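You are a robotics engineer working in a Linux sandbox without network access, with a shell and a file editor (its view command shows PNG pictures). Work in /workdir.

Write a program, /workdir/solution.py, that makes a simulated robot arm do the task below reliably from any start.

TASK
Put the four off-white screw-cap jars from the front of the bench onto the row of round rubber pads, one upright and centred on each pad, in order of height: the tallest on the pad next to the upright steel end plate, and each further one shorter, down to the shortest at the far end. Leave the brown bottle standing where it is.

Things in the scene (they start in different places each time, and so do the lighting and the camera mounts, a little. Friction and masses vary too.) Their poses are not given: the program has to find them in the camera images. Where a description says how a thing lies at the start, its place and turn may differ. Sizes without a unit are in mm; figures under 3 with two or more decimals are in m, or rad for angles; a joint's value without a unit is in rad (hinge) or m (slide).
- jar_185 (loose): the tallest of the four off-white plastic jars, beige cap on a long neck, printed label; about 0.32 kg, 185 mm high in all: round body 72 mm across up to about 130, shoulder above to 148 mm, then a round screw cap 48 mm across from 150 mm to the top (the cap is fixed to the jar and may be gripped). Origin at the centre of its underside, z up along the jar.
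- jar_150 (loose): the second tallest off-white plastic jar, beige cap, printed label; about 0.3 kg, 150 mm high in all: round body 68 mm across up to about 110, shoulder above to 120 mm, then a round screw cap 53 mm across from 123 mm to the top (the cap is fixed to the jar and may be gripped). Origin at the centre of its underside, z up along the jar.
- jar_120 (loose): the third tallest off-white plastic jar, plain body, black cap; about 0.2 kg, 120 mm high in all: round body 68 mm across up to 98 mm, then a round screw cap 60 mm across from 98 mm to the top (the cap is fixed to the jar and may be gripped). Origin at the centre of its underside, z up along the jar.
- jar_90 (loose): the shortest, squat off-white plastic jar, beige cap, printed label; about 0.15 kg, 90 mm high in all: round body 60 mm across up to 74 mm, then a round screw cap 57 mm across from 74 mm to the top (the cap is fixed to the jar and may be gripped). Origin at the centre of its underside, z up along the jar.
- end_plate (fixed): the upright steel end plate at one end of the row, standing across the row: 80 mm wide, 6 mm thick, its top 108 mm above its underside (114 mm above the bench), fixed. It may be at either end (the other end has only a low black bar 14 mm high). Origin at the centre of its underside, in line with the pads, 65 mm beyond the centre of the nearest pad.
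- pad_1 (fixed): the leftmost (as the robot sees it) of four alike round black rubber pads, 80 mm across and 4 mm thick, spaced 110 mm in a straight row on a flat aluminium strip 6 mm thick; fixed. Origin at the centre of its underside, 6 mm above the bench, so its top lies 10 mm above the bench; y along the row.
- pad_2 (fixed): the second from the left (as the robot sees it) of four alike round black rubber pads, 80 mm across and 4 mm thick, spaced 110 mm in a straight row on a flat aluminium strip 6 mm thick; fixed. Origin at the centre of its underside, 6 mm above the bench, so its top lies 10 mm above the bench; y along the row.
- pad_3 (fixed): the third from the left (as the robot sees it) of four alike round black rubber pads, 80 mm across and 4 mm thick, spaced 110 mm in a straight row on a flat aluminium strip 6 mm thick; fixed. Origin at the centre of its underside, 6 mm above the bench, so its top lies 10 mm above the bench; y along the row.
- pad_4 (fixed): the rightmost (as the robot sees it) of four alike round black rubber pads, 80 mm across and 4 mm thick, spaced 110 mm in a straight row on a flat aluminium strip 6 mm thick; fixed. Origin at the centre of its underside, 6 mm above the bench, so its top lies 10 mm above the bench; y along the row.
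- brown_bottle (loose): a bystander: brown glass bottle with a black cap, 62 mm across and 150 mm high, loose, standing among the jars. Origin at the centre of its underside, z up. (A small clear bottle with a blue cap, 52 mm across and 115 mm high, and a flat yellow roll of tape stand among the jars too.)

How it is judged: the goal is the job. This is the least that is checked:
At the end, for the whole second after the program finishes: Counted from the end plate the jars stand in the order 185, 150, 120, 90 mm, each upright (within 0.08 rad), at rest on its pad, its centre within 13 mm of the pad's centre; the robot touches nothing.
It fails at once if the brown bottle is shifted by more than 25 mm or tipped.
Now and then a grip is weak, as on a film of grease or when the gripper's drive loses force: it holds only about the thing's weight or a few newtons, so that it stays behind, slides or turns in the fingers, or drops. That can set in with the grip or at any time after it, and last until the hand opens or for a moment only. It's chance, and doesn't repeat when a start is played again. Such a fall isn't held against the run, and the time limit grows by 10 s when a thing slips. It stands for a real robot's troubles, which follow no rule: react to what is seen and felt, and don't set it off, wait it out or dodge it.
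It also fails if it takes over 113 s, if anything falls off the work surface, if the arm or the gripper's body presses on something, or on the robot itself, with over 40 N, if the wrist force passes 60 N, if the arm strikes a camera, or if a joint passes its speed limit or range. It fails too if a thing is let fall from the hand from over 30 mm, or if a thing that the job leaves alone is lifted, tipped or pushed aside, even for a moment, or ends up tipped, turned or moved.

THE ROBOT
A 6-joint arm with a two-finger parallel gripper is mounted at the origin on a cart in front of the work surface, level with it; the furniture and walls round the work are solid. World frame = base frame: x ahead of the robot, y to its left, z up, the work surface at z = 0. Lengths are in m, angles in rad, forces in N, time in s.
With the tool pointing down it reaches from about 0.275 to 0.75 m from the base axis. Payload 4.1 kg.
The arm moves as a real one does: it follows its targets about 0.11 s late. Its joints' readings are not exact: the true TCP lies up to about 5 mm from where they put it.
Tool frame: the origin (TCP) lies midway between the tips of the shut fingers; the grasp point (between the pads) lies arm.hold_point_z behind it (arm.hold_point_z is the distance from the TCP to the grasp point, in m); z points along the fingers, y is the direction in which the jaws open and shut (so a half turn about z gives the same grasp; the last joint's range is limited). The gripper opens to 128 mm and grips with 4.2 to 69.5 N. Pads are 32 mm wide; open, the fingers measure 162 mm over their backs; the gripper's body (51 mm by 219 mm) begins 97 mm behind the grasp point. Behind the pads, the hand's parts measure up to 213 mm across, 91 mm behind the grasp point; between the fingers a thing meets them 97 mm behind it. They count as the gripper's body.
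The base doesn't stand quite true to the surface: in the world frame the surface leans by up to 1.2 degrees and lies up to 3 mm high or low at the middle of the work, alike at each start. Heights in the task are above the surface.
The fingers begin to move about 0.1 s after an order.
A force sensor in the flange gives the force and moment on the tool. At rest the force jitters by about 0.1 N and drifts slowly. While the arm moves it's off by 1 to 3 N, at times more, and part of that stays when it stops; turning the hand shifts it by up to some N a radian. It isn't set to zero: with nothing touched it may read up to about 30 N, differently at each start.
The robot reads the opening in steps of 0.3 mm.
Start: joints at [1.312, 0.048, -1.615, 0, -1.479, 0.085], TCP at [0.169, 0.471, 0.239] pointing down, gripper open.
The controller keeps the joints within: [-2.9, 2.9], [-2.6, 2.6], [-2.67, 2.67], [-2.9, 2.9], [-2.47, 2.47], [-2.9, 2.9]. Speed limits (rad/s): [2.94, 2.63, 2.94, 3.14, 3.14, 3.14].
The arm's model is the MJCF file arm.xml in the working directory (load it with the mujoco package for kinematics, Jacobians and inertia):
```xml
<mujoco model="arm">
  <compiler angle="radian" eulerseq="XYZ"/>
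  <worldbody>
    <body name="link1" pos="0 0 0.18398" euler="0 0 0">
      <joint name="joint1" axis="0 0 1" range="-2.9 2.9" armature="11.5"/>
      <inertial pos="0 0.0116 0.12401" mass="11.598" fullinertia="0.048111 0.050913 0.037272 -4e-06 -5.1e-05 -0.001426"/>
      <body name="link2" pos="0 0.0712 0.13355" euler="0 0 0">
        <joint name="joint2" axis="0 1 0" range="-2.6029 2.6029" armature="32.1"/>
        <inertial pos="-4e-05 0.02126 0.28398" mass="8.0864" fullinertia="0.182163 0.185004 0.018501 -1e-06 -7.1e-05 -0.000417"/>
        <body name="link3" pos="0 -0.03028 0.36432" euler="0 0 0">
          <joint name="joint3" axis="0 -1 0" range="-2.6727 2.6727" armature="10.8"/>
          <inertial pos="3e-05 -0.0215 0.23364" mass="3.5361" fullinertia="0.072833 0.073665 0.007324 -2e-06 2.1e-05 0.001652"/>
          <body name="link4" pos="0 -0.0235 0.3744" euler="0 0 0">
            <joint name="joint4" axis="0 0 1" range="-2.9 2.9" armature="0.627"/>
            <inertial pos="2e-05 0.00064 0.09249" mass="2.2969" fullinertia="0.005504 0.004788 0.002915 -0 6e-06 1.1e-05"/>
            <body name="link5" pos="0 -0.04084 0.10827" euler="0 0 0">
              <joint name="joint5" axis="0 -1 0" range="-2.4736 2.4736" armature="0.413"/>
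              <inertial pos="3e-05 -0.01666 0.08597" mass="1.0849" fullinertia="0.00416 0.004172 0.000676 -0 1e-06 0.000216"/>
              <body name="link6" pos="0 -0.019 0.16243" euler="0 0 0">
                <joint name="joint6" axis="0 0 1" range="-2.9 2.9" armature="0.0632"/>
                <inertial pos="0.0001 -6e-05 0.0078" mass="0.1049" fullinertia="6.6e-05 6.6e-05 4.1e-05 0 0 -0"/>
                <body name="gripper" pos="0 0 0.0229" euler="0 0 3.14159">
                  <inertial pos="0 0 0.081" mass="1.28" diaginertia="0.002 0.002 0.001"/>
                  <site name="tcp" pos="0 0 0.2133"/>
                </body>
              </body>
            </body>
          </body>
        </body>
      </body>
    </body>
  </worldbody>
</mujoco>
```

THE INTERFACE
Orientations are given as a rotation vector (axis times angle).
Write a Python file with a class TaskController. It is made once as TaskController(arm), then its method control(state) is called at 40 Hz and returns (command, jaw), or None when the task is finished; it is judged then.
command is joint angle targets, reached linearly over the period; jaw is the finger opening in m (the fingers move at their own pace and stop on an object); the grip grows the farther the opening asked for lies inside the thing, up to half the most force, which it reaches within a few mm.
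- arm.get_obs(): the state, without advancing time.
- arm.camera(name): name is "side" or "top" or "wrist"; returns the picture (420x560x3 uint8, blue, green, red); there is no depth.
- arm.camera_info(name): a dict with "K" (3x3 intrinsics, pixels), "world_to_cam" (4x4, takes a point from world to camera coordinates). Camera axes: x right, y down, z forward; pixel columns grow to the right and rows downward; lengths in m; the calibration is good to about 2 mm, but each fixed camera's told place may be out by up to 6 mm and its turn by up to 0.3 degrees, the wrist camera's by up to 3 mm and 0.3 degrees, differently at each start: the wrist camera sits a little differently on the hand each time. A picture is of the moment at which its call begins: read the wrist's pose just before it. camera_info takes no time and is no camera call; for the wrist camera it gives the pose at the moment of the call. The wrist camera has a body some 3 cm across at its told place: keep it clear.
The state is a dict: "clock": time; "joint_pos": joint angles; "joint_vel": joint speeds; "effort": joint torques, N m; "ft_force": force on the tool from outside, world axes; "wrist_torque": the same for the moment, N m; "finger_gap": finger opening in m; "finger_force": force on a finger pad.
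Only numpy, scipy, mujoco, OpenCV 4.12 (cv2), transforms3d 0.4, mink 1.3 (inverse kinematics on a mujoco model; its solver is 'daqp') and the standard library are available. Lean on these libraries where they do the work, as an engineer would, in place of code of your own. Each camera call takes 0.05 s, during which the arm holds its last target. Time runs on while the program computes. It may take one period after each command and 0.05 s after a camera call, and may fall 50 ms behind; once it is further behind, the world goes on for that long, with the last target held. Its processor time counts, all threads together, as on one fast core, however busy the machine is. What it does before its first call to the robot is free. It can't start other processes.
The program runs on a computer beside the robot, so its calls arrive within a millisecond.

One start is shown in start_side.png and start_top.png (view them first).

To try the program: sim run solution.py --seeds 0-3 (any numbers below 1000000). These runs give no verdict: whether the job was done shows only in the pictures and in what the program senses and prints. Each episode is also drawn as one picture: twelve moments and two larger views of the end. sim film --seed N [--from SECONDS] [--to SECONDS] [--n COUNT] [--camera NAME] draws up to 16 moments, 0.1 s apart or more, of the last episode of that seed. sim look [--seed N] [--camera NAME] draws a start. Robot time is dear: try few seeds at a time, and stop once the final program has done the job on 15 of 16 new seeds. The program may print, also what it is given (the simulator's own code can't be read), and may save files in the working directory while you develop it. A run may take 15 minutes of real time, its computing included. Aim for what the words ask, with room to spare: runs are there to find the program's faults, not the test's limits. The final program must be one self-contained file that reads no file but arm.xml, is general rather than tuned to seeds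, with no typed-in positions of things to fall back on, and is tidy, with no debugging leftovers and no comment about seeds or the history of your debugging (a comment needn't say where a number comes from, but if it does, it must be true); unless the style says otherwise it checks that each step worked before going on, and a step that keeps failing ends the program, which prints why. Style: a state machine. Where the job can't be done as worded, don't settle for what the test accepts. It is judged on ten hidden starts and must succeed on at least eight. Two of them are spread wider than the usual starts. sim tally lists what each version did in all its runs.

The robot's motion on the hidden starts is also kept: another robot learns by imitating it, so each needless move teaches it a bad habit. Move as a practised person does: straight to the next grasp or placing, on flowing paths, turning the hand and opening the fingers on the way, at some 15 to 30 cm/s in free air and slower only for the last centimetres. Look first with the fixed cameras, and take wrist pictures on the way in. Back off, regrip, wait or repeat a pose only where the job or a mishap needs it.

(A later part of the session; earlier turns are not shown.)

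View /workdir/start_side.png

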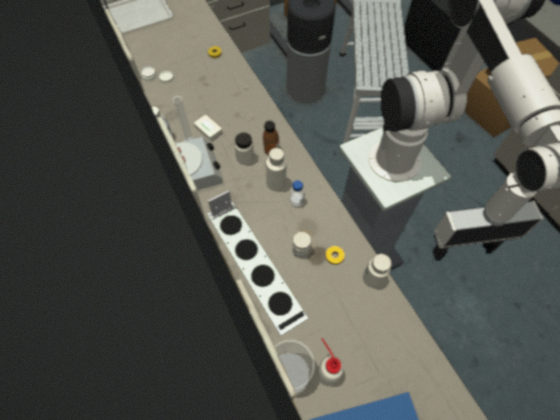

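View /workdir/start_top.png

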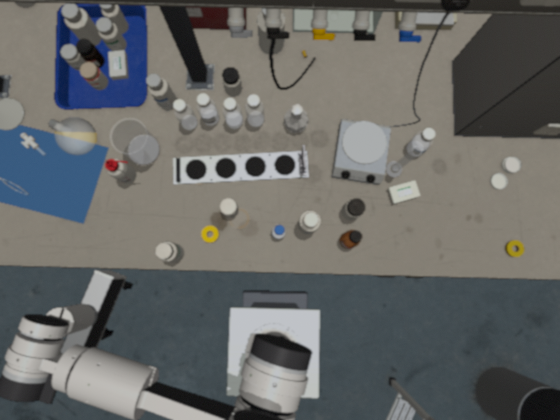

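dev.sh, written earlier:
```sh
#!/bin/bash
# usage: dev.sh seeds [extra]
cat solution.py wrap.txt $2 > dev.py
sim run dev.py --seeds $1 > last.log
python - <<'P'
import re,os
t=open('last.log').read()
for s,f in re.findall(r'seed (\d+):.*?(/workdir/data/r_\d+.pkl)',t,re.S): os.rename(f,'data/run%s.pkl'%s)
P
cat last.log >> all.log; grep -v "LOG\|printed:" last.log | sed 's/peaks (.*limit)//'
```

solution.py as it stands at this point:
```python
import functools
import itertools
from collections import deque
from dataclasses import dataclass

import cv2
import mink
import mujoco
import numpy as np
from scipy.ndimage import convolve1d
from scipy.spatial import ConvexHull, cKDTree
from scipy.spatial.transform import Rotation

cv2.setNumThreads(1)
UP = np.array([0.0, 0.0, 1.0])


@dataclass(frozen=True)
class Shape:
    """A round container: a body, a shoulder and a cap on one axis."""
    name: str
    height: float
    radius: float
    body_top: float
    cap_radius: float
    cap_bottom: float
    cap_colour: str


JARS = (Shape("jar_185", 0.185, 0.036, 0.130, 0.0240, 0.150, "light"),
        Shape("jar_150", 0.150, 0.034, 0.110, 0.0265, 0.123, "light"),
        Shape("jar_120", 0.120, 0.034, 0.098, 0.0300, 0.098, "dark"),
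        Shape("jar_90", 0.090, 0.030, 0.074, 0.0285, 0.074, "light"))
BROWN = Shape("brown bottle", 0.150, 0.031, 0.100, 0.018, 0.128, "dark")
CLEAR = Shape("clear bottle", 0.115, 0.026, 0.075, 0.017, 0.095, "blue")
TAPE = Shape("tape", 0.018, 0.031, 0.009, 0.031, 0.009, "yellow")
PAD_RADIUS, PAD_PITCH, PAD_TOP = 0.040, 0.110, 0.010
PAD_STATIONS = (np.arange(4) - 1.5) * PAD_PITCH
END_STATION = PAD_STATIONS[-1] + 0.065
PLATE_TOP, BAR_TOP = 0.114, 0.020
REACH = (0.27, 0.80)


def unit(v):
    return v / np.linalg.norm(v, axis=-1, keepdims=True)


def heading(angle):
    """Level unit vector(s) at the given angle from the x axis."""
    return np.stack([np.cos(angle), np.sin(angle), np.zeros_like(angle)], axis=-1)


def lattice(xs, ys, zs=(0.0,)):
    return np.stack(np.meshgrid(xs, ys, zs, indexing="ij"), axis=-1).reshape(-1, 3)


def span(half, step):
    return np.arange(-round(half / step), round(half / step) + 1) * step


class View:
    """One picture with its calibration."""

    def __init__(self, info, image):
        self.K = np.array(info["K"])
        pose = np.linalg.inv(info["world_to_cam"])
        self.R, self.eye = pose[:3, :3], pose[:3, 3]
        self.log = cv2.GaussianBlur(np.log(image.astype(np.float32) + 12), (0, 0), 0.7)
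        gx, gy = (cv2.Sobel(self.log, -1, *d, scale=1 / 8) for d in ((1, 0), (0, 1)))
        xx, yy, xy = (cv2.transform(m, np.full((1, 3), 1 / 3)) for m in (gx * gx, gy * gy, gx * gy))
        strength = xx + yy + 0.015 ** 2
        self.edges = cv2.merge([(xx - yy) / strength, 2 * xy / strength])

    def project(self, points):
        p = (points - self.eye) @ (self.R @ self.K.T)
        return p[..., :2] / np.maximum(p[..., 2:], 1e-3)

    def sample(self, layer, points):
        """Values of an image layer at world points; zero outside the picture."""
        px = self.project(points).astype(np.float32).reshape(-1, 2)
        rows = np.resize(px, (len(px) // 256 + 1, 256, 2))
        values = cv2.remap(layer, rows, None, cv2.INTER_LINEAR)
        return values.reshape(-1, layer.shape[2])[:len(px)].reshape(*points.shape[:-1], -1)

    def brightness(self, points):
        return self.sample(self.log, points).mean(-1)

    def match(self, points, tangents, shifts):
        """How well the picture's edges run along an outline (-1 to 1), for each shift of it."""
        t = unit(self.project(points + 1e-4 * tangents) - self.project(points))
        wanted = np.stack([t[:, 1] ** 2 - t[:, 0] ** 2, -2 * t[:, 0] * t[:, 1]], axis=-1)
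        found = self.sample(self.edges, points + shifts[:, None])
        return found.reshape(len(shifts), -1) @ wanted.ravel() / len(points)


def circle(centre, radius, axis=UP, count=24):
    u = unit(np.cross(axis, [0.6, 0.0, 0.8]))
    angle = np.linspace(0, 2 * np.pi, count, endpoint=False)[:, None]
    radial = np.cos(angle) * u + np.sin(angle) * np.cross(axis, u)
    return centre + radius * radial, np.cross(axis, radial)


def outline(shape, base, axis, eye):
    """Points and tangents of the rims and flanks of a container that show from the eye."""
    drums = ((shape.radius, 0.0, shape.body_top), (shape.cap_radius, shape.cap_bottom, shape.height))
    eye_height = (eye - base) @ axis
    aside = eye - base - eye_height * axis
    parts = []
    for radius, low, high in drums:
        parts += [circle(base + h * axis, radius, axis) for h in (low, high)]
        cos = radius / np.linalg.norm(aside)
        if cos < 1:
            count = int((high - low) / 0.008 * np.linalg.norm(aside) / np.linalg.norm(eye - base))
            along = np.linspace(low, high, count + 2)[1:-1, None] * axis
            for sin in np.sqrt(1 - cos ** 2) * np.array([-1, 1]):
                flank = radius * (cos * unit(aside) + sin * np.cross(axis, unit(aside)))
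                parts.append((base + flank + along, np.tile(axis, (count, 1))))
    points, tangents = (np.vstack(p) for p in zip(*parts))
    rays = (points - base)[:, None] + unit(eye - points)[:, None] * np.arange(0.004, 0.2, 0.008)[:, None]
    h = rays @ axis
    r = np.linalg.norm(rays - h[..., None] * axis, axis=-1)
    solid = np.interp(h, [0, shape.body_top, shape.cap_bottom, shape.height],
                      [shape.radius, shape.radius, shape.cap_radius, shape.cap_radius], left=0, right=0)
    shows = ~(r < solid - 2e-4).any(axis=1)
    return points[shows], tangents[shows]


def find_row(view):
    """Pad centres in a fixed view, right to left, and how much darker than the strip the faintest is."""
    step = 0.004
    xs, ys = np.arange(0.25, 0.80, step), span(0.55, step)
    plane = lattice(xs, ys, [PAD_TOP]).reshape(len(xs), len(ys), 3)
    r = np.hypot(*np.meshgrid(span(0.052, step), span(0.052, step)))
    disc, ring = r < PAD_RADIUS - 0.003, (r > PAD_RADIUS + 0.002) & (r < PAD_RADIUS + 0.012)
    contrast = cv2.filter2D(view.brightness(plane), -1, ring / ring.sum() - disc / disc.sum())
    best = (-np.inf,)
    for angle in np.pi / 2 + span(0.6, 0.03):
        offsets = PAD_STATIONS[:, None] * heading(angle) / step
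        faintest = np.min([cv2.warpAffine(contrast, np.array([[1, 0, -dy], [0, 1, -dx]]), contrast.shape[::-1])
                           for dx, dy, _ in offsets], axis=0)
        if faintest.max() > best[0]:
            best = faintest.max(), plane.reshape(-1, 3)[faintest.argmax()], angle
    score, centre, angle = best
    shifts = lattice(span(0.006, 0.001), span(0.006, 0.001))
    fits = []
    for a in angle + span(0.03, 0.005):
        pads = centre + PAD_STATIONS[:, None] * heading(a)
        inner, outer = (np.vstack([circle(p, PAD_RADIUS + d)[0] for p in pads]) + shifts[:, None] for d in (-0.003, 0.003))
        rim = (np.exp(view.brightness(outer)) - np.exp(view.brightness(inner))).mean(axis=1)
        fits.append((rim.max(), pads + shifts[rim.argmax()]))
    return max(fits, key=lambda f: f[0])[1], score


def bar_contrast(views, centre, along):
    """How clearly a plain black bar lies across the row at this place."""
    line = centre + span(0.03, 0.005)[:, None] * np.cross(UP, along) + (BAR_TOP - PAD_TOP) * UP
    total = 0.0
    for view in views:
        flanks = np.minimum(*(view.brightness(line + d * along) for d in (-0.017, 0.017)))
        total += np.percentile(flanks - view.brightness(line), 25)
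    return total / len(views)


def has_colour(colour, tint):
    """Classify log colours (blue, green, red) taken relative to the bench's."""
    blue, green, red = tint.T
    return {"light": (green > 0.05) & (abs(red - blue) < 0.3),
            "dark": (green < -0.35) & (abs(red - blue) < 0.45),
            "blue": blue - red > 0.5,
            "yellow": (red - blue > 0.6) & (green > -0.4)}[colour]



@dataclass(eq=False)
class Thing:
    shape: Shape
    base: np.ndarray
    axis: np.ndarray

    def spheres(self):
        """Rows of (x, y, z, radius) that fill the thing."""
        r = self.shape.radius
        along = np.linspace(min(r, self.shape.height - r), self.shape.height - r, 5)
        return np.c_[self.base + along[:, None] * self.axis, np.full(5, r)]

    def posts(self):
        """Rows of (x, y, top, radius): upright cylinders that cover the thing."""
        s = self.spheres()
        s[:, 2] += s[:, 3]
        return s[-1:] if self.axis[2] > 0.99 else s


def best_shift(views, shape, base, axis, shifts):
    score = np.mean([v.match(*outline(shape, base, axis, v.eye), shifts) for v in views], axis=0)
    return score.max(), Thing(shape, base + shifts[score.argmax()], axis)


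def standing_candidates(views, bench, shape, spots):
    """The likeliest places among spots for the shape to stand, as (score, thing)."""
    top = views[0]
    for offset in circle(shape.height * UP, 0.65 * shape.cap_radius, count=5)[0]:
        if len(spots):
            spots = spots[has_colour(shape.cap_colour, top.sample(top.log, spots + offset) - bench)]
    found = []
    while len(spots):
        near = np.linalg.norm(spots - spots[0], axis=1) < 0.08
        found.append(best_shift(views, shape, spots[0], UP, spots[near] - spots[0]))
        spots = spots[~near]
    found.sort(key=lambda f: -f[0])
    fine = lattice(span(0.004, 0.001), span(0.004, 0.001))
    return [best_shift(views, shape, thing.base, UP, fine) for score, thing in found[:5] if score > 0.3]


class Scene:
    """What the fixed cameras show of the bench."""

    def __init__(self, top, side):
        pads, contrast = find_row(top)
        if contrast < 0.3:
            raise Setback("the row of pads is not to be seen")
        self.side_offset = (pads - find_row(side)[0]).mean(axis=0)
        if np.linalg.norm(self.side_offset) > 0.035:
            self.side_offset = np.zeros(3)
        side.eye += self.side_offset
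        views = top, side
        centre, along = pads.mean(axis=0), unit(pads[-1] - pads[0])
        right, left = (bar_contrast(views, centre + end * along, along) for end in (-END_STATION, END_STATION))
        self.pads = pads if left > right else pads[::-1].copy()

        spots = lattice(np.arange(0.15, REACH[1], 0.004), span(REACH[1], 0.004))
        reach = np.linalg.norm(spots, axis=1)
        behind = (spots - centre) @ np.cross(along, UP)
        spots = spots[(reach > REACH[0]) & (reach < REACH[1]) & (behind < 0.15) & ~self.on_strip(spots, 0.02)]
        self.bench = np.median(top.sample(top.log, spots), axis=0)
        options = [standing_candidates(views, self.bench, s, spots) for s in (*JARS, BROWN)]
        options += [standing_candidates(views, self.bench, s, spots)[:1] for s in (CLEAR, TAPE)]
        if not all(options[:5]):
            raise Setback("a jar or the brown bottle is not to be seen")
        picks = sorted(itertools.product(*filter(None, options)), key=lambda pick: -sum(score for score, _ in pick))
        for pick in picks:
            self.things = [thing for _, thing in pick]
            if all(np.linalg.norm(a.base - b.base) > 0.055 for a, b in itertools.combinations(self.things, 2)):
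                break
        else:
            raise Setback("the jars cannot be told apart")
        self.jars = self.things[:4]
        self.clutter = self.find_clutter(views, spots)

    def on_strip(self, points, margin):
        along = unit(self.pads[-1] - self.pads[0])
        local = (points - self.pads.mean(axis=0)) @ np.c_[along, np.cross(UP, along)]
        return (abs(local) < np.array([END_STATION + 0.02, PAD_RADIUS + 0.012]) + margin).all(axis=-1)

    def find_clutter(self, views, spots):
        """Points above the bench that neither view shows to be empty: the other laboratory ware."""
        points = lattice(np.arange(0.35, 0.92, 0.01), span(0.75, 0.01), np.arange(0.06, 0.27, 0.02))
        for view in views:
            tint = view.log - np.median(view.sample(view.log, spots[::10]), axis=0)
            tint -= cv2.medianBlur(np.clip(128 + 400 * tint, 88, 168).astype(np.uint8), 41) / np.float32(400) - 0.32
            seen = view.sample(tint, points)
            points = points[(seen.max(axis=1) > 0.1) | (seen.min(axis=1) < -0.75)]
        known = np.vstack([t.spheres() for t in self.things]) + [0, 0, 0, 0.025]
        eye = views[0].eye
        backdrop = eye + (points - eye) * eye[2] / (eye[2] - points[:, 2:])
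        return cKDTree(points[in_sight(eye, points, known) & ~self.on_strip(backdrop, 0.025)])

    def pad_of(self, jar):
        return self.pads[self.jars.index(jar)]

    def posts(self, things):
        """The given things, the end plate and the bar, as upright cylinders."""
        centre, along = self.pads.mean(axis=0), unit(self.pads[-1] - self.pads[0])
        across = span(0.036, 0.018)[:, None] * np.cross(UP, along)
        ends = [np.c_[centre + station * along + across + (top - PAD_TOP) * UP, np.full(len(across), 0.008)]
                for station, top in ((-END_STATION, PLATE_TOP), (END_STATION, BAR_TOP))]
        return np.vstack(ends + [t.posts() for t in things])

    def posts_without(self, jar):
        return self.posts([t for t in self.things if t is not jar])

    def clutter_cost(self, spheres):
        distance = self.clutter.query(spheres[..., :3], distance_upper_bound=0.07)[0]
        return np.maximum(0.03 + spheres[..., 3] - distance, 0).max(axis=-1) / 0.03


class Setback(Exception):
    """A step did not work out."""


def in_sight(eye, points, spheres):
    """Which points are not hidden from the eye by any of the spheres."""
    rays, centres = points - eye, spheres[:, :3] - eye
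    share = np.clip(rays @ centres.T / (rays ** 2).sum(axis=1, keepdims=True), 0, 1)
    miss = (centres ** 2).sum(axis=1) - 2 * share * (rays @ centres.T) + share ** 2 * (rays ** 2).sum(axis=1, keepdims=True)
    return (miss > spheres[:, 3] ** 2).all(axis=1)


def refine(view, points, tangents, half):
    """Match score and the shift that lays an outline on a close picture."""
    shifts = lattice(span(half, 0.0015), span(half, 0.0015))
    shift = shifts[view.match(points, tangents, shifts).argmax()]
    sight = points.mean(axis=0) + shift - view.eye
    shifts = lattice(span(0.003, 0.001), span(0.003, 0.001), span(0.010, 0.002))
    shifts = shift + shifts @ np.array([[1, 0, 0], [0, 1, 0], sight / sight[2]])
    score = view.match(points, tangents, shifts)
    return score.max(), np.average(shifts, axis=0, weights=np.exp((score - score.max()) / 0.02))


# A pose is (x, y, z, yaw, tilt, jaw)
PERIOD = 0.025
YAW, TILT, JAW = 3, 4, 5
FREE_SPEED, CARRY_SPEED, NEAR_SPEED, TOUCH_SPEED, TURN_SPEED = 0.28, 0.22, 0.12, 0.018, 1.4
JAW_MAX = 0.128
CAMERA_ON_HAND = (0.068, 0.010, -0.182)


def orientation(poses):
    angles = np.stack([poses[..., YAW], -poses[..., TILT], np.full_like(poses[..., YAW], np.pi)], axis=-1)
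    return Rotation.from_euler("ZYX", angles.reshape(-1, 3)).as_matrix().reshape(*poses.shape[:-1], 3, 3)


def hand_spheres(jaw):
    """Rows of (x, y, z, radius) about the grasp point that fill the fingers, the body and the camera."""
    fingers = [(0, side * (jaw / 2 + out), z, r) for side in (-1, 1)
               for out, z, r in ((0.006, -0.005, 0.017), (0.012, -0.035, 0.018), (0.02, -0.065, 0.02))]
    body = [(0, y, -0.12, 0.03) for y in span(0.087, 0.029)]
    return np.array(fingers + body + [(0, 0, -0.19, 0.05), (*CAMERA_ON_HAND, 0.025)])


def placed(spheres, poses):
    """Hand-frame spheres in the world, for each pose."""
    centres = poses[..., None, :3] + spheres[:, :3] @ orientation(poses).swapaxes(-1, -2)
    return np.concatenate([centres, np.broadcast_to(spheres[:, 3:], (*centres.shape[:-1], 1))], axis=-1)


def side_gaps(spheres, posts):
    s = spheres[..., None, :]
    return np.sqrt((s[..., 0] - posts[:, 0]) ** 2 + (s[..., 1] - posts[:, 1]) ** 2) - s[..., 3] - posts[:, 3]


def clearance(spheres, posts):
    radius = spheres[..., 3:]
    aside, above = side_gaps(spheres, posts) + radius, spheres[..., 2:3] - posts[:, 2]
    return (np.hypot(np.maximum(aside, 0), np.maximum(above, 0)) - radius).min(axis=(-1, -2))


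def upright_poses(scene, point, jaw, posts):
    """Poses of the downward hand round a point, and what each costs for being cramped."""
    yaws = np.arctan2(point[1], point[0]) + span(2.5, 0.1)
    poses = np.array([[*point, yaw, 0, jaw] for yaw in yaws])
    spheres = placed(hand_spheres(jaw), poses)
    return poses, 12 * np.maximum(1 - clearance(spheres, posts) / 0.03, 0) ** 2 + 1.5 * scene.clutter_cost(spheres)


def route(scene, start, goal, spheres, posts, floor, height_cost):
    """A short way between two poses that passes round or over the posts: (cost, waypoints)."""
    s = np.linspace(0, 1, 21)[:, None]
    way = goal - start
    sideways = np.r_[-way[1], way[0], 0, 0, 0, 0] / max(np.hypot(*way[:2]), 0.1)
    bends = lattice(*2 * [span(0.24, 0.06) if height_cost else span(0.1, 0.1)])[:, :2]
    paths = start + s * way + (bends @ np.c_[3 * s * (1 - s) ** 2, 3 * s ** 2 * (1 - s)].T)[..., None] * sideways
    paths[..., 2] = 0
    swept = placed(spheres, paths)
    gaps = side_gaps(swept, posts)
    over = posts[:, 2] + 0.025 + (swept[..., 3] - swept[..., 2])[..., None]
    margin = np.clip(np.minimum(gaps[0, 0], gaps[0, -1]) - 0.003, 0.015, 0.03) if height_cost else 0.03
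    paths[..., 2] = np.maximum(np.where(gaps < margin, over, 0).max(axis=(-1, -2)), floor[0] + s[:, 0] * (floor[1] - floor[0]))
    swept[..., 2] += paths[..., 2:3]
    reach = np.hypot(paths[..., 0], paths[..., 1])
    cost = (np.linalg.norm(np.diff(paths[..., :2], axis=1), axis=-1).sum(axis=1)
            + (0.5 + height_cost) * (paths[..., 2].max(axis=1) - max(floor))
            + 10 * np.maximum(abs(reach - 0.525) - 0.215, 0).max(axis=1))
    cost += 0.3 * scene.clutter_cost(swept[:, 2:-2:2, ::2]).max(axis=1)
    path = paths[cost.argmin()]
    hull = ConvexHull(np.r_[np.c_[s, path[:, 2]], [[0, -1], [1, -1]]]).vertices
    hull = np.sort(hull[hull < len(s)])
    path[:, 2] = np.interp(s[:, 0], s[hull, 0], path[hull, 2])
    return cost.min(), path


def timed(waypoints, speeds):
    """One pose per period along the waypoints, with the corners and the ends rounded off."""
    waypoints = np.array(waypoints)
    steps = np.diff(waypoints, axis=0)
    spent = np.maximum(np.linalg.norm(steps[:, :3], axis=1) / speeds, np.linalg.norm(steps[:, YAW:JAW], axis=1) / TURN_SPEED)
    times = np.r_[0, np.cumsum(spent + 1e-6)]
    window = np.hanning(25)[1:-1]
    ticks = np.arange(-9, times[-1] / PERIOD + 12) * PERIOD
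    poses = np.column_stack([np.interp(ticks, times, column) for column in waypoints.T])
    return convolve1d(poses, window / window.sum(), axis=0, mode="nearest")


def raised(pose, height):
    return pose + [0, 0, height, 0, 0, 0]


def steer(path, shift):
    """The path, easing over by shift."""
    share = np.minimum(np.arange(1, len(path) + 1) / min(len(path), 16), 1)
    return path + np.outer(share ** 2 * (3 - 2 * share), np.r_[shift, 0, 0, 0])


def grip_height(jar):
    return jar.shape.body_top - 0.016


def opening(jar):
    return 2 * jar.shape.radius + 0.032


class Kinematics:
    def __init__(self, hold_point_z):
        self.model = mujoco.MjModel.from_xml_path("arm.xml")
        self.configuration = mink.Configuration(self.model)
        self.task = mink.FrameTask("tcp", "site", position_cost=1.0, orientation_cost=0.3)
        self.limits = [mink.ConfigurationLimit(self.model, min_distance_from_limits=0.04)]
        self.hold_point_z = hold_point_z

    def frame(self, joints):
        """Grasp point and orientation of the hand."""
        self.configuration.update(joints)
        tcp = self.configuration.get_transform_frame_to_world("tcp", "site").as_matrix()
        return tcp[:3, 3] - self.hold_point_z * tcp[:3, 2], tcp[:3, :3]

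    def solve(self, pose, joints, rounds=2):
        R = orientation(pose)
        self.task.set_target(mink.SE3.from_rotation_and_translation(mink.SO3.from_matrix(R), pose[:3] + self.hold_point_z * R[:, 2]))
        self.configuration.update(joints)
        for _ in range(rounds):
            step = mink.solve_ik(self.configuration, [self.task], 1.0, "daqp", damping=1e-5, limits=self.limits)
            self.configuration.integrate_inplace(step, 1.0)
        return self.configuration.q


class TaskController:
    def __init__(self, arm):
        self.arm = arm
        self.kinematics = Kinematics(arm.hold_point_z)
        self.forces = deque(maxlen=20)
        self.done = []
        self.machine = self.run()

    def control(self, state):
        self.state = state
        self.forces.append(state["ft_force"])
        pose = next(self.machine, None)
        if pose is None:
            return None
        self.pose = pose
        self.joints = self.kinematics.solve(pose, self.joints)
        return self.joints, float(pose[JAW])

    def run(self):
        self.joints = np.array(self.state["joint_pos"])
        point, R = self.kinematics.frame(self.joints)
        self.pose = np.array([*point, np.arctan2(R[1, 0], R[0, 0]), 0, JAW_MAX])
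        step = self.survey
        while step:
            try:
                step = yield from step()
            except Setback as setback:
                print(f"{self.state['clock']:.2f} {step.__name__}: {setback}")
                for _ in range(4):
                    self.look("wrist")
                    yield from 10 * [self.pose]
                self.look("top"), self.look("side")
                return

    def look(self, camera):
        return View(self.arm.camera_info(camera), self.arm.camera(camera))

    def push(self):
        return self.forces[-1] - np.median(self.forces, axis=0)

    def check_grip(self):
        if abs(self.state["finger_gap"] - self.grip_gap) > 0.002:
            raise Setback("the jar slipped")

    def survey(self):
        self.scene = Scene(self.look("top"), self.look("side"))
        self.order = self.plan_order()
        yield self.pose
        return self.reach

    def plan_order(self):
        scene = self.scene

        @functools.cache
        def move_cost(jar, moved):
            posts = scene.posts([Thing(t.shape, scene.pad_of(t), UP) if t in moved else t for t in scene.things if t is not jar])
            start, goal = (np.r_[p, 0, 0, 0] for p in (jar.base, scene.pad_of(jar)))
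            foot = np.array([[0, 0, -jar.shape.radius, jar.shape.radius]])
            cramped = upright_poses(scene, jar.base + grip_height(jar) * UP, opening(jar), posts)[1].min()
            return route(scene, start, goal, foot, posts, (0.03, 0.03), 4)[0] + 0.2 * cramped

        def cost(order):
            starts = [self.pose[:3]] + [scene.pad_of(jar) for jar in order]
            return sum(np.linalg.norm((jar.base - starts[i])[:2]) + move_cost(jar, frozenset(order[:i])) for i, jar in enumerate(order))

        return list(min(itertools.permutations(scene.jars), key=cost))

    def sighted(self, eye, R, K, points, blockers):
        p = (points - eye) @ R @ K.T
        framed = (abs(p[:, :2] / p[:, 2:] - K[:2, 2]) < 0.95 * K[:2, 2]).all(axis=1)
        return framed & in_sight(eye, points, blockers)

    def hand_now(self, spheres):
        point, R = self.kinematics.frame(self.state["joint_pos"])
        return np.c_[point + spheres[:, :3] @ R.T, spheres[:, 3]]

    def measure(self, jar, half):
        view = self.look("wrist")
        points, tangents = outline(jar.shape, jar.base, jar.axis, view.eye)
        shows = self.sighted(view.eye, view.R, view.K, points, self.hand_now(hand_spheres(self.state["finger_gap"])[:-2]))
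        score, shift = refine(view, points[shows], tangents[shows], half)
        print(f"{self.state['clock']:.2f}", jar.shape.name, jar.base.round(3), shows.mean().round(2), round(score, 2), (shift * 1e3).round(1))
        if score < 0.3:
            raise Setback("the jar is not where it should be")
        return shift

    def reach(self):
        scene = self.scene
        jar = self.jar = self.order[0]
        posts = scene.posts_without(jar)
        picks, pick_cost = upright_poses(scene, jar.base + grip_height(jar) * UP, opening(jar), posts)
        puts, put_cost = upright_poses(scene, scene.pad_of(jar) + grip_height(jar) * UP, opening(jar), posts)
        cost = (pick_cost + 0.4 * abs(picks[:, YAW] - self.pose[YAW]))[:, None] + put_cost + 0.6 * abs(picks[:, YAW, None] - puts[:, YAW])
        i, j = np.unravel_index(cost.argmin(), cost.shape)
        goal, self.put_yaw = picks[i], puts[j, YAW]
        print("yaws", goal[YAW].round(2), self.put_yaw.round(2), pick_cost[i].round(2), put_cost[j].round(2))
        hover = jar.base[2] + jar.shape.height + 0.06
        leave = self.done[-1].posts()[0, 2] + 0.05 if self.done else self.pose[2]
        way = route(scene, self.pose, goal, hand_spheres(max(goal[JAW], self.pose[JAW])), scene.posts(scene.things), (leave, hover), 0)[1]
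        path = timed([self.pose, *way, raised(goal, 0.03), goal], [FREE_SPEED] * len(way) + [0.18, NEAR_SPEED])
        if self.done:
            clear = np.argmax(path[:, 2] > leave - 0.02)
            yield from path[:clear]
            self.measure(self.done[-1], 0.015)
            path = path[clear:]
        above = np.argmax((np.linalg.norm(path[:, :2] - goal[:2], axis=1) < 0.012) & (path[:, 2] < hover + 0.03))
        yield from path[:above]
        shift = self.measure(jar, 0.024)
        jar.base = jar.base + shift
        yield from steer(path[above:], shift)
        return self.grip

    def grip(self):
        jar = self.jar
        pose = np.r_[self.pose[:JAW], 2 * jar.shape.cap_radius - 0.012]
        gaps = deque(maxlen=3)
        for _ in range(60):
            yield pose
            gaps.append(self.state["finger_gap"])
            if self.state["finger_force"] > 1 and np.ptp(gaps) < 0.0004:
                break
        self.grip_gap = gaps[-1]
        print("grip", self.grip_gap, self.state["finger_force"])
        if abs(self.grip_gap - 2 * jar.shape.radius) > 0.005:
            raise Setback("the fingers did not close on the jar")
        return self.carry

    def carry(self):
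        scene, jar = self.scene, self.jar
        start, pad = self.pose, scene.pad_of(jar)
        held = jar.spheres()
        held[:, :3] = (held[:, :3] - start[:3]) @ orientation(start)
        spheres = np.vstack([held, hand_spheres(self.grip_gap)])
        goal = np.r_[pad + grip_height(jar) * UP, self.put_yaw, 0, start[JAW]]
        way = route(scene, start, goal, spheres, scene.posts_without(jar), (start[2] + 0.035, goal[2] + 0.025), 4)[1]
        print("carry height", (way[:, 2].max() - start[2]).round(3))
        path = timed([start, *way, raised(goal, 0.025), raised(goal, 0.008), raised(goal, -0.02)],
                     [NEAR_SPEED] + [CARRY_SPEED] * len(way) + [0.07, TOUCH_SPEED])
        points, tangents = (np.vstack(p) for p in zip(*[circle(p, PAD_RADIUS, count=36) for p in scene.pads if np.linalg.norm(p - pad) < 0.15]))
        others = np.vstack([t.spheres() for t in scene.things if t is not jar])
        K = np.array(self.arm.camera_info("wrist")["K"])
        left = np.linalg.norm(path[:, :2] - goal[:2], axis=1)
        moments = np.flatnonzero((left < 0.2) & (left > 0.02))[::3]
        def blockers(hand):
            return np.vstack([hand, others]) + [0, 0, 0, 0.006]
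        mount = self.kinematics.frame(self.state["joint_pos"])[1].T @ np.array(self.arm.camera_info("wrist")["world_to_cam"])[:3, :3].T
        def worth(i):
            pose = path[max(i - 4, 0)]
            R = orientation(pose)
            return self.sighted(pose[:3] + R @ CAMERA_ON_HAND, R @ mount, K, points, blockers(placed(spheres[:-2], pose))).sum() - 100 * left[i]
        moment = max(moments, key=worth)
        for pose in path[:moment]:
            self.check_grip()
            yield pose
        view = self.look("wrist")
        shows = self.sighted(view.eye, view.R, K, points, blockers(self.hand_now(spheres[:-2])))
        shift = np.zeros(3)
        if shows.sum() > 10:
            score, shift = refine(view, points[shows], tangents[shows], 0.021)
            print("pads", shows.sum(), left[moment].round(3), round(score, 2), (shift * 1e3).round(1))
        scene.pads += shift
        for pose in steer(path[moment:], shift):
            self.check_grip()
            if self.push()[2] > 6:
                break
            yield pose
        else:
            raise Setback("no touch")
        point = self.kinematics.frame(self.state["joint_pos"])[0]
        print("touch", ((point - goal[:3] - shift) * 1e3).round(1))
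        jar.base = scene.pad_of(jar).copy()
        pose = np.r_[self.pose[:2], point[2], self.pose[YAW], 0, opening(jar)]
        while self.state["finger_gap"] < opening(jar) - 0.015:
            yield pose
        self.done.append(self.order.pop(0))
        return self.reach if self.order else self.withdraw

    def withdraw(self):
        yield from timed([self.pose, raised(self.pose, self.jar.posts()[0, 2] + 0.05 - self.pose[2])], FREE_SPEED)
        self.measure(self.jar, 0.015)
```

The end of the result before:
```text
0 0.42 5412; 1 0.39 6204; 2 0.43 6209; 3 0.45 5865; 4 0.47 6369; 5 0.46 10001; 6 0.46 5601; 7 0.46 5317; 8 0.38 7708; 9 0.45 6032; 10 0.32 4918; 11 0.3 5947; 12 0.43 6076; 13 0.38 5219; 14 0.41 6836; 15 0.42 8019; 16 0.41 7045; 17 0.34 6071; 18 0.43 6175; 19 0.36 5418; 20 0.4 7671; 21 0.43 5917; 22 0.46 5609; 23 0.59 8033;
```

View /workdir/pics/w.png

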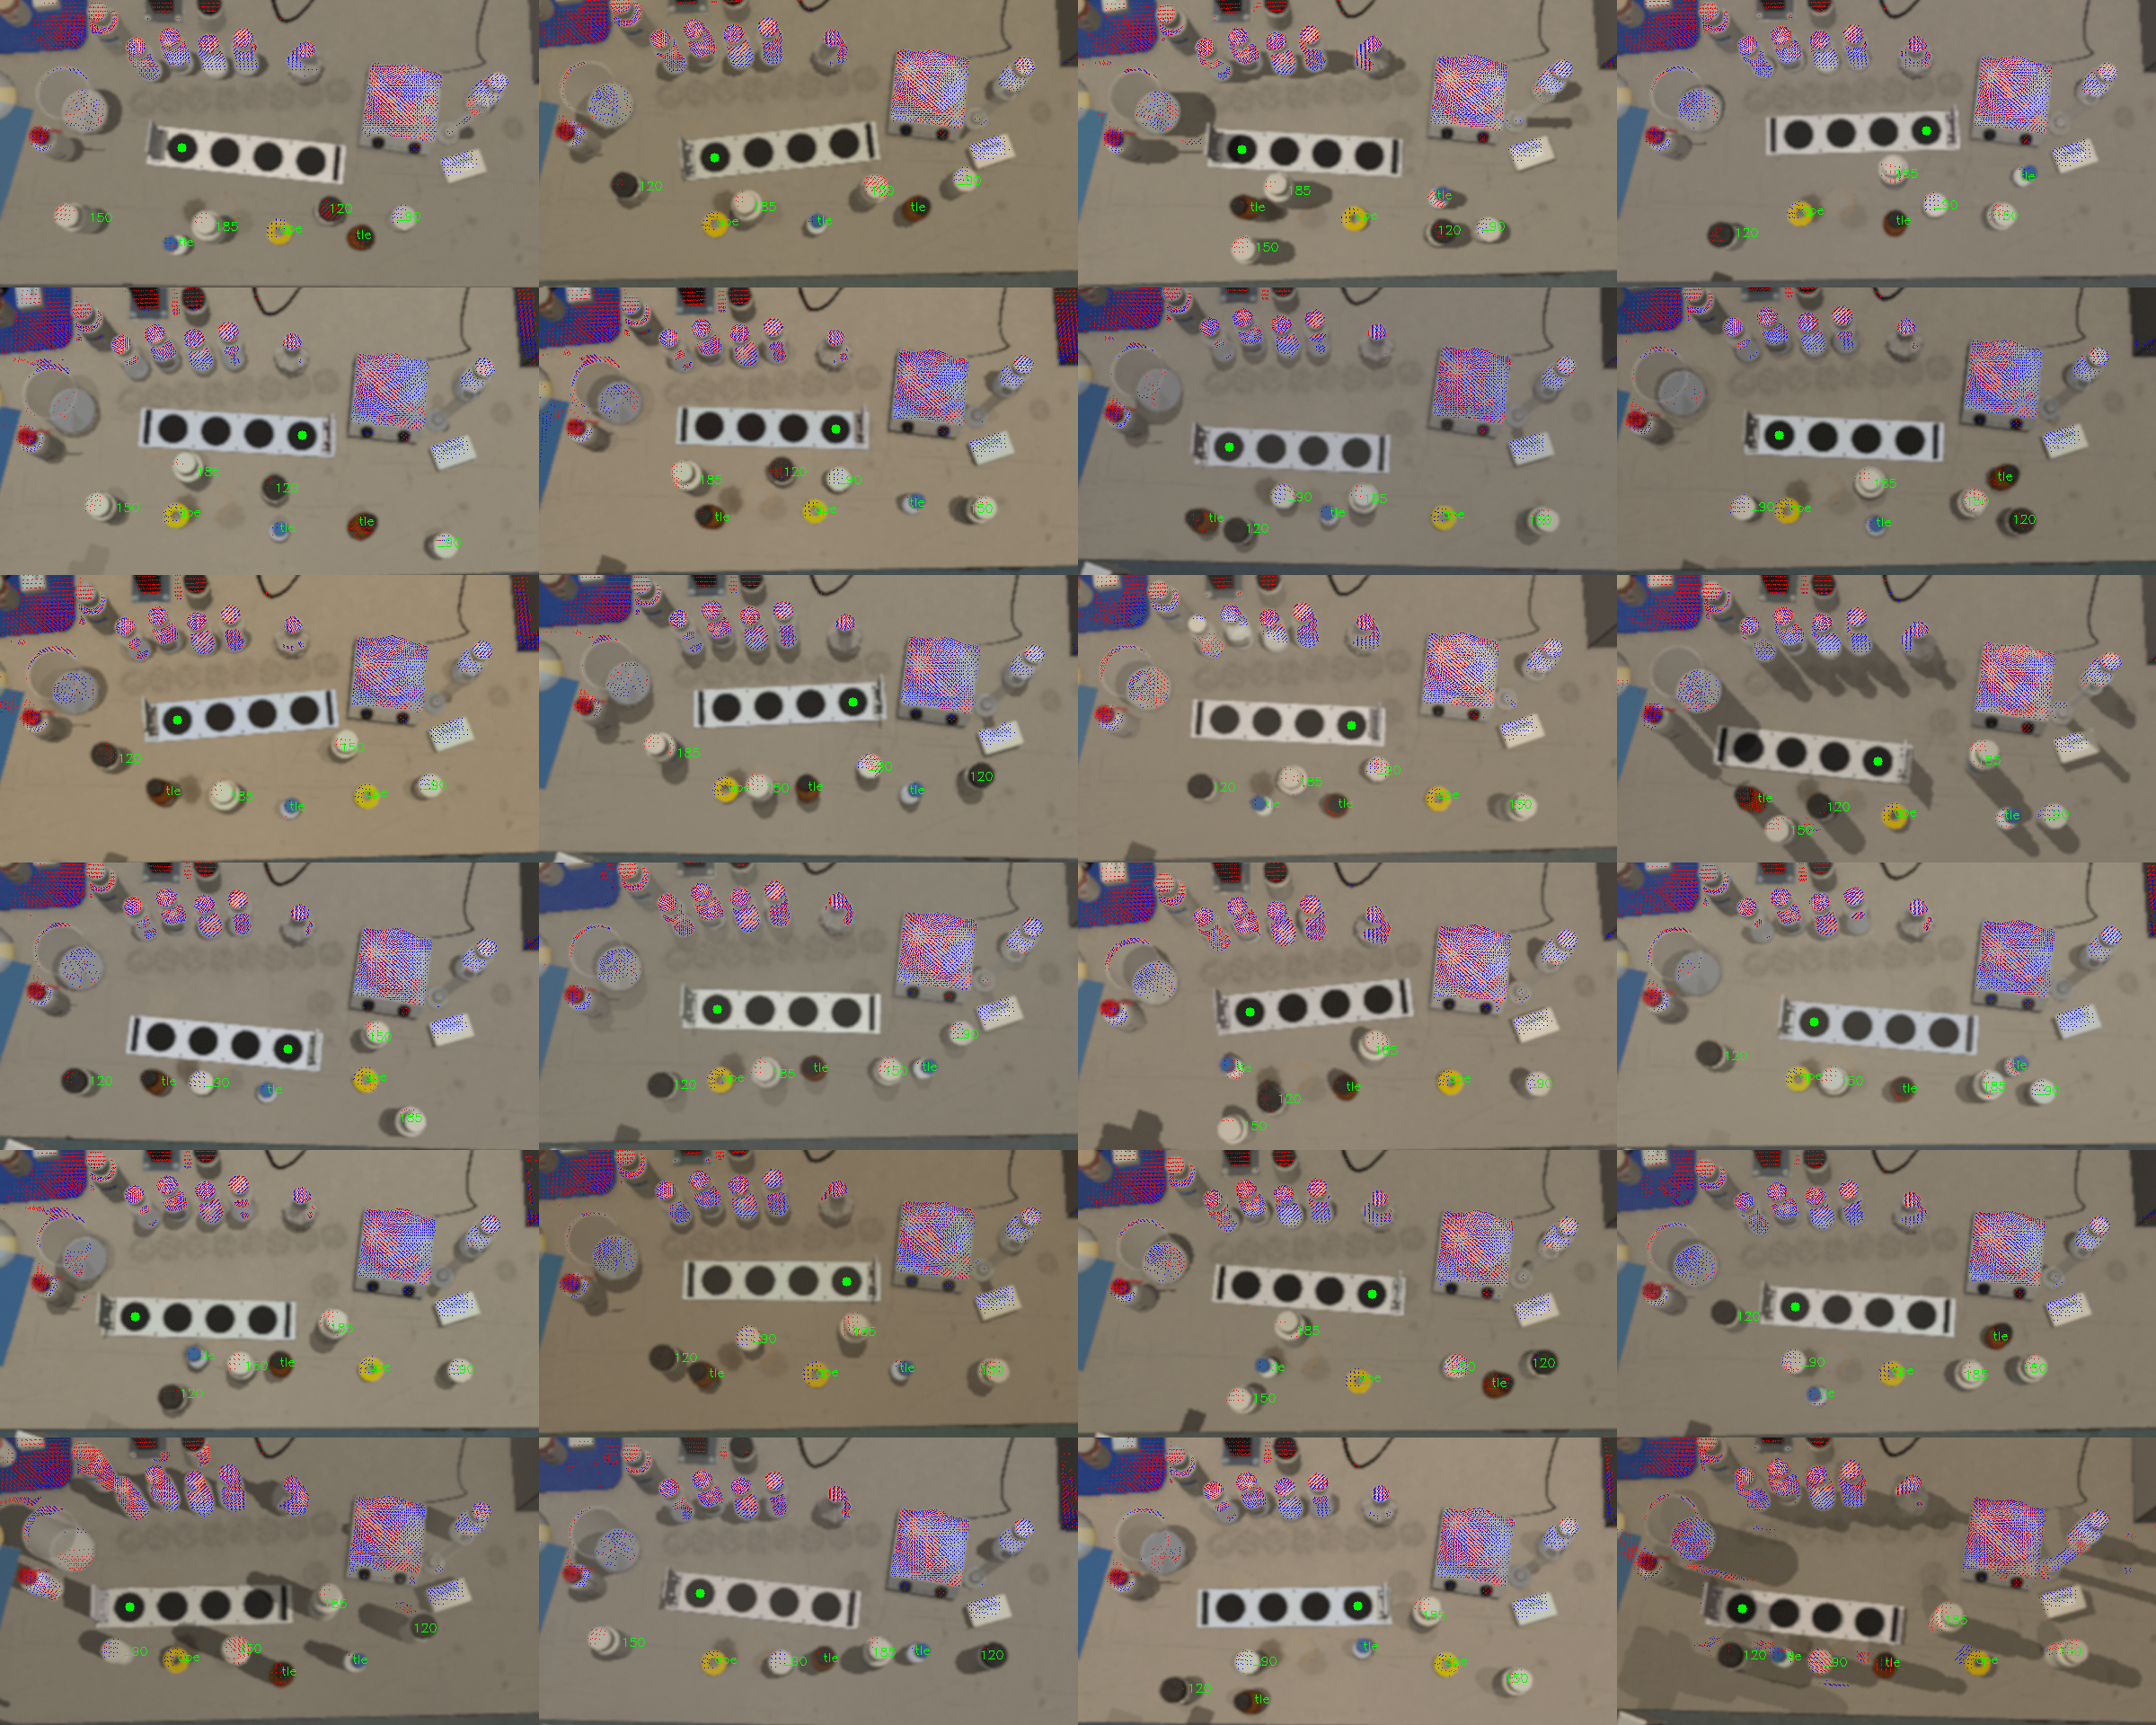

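```bash
cd /workdir; python - <<'E'
s=open('solution.py').read()
s=s.replace("in_sight(eye, points, known) &","in_sight(eye, backdrop, known) &")
s=s.replace("lattice(np.arange(0.35, 0.92, 0.01),","lattice(np.arange(max(t.base[0] for t in self.things), REACH[1] + 0.12, 0.01),")
open('solution.py','w').write(s)
E
time ./dev.sh 0-3
```

```text
seed 0: ran (27.99 s, 0.54 s of it while the program computed)
  : {'wrist_N': 34.17, 'joint_speed': 0.26}
    yaws 1.28 1.28 0.0 0.0
    2.32 jar_185 [0.42  0.167 0.   ] 1.0 0.72 [-1.4 -4.8 -1. ]
    grip 0.070656 34.63748382870108
    carry height 0.036
    pads 64 0.134 0.97 [-2.4 -6.4 -0.9]
    touch [0.7 0.2 2.4]
    yaws 1.23 1.21 0.0 0.0
    7.09 jar_185 [0.628 0.244 0.009] 1.0 0.66 [ 2.1 -0.6  0.8]
    8.27 jar_150 [0.442 0.484 0.   ] 1.0 0.71 [-4.  -2.8 -5.3]
    grip 0.06707199999999999 34.66785058379173
    carry height 0.04
    pads 31 0.086 0.98 [-0.   0.1 -0.8]
    touch [ 0.1  0.1 -6.7]
    yaws 1.25 1.24 0.0 0.0
    14.27 jar_150 [0.616 0.134 0.008] 1.0 0.64 [ 0.5 -0.2 -1.2]
    15.42 jar_120 [ 0.466 -0.121  0.   ] 1.0 0.73 [-7.3 -2.2 -5.3]
    grip 0.066304 34.7527516451828
    carry height 0.039
    pads 48 0.08 0.98 [ 0.2 -0.  -1.5]
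    touch [ 0.3 -0.   1.2]
    yaws 1.21 1.26 0.01 0.0
    19.82 jar_120 [0.605 0.025 0.007] 1.0 0.68 [ 1.   0.6 -0.1]
    21.27 jar_90 [ 0.445 -0.295  0.   ] 1.0 0.75 [-4.6 -6.  -7.2]
    grip 0.058367999999999996 34.74967702233698
    carry height 0.136
    pads 48 0.052 0.98 [-0.2 -0.1 -1.2]
    touch [ 0.8 -0.3  5.3]
    26.64 jar_90 [ 0.593 -0.085  0.006] 1.0 0.71 [1.7 0.6 3.1]
seed 1: ran (29.4 s, 0.5 s of it while the program computed)
  : {'wrist_N': 35.75, 'joint_speed': 0.45}
    yaws -0.24 -0.24 0.0 0.0
    4.10 jar_90 [ 0.494 -0.367  0.   ] 1.0 0.64 [ 3.1 -8.  -8.4]
    grip 0.058623999999999996 34.750235388055444
    carry height 0.053
    pads 33 0.068 0.97 [  5.3 -10.5  -2.2]
    touch [-0.  -0.2 -1.3]
    yaws 0.4 0.41 0.01 0.0
    9.05 jar_90 [ 0.609 -0.094  0.008] 1.0 0.68 [-0.2  1.7 -4.1]
    9.85 jar_150 [ 0.475 -0.145  0.   ] 1.0 0.62 [  0.2 -11.6  -7.8]
    grip 0.065536 34.75710899569094
    carry height 0.041
    pads 95 0.04 0.95 [-0.8 -0.1  1.5]
    touch [ 0.2  0.1 -2.5]
    yaws 1.33 1.38 0.0 0.0
    15.07 jar_150 [0.59  0.125 0.009] 1.0 0.67 [-0.4  1.  -2. ]
    15.82 jar_185 [0.439 0.152 0.   ] 1.0 0.69 [  3.9 -13.6  -8.4]
    grip 0.07039999999999999 34.74020328372717
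    carry height 0.051
    pads 51 0.136 0.97 [-0.1 -2.8  0.8]
    touch [ 0.1  0.  -6. ]
    yaws 1.43 1.42 0.0 0.0
    20.95 jar_185 [0.58  0.232 0.01 ] 1.0 0.66 [-0.5  0.2 -3. ]
    21.88 jar_120 [0.497 0.442 0.   ] 1.0 0.73 [  4.4 -12.7   2.8]
    grip 0.065792 34.75274813681608
    carry height 0.045
    pads 28 0.069 0.97 [ 0.4 -0.5 -4.4]
    touch [0.3 0.2 2.8]
    28.05 jar_120 [0.599 0.012 0.006] 1.0 0.74 [-1.8  0.   1.4]
seed 2: ran (29.32 s, 0.55 s of it while the program computed)
  : {'wrist_N': 34.26, 'joint_speed': 0.36}
    yaws 1.21 1.23 0.0 0.0
    3.90 jar_90 [ 0.392 -0.324  0.   ] 1.0 0.75 [-8.8 -8.8 -8.9]
    grip 0.058623999999999996 34.75043342099525
    carry height 0.149
    pads 42 0.029 0.97 [-3.9 -7.7 -6.7]
    touch [ 0.8 -0.1  2.9]
    yaws 0.61 1.3 0.09 0.02
    9.32 jar_90 [ 0.59  -0.051  0.003] 1.0 0.81 [ 1.5 -0.  -0.2]
    10.35 jar_120 [ 0.388 -0.209  0.   ] 1.0 0.72 [-10.3  -7.3  -8.7]
    grip 0.066048 34.74973661242984
    carry height 0.052
    pads 57 0.071 0.96 [ 0.6 -0.5  3.7]
    touch [ 0.2  0.1 -0.5]
    yaws 1.33 1.32 0.0 0.0
    15.72 jar_120 [0.6   0.058 0.007] 1.0 0.78 [-0.7  0.5 -2.2]
    16.50 jar_185 [0.501 0.172 0.   ] 1.0 0.82 [-4.8 -5.4 -8.4]
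    grip 0.070656 34.7283882368356
    carry height 0.04
    pads 54 0.137 0.98 [ 1.3 -0.6  1.1]
    touch [-0.  -0.3 -3.9]
    yaws 0.82 0.87 0.0 0.0
    21.30 jar_185 [0.62  0.277 0.008] 1.0 0.87 [ 1.  -1.8 -2.8]
    22.32 jar_150 [0.358 0.256 0.   ] 1.0 0.66 [-7.1 -5.7 -5.6]
    grip 0.066304 34.649962985510534
    carry height 0.047
    pads 60 0.068 0.96 [-1.5  0.7 -0.2]
    touch [-0.1  0.  -2.6]
    27.98 jar_150 [0.609 0.168 0.008] 1.0 0.73 [ 0.2 -1.3 -6.2]
seed 3: ran (28.86 s, 0.53 s of it while the program computed)
  : {'wrist_N': 27.98, 'joint_speed': 0.35}
    yaws 1.21 1.2 0.0 0.0
    1.76 jar_120 [0.388 0.405 0.   ] 1.0 0.79 [3.1 2.6 1.4]
    grip 0.066304 34.754554009996355
    carry height 0.035
    pads 45 0.034 0.97 [3.  1.  0.5]
    touch [ 0.2  0.2 -0.7]
    yaws 0.99 1.26 0.08 0.08
    7.08 jar_120 [0.654 0.13  0.011] 1.0 0.71 [-0.3  0.3 -1.8]
    7.86 jar_185 [ 0.535 -0.005  0.   ] 1.0 0.62 [ 0.3  1.1 -6.8]
    grip 0.070144 34.653097204864025
    carry height 0.042
    pads 67 0.139 0.96 [-1.6 -0.6 -2.6]
    touch [-0.1  0.1 -4.6]
    yaws 1.26 1.25 0.0 0.0
    12.63 jar_185 [ 0.656 -0.091  0.008] 1.0 0.6 [-0.7  1.8 -0.9]
    13.53 jar_90 [ 0.453 -0.109  0.   ] 1.0 0.71 [ 0.7  5.1 -4.8]
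    grip 0.058367999999999996 34.74532330641523
    carry height 0.134
    pads 47 0.076 0.97 [1.8 0.3 2.3]
    touch [0.3 0.2 1. ]
    yaws 1.45 1.43 0.0 0.0
    19.46 jar_90 [0.653 0.24  0.01 ] 1.0 0.62 [0.1 0.8 0.9]
    21.56 jar_150 [ 0.423 -0.26   0.   ] 1.0 0.6 [-2.5  0.3 -8.9]
    grip 0.066816 34.55329907534178
    carry height 0.088
    pads 54 0.079 0.95 [-1.1 -0.4 -1.4]
    touch [-0.1  0.  -2.4]
    27.51 jar_150 [0.655 0.019 0.009] 1.0 0.59 [-1.1  2.6  0.7]
seed 0 drawn, picture: /workdir/pics/film_29_0.png
seed 1 drawn, picture: /workdir/pics/film_29_1.png
seed 2 drawn, picture: /workdir/pics/film_29_2.png
seed 3 drawn, picture: /workdir/pics/film_29_3.png
4 run

real	0m42.069s
user	0m0.057s
sys	0m0.017s
```

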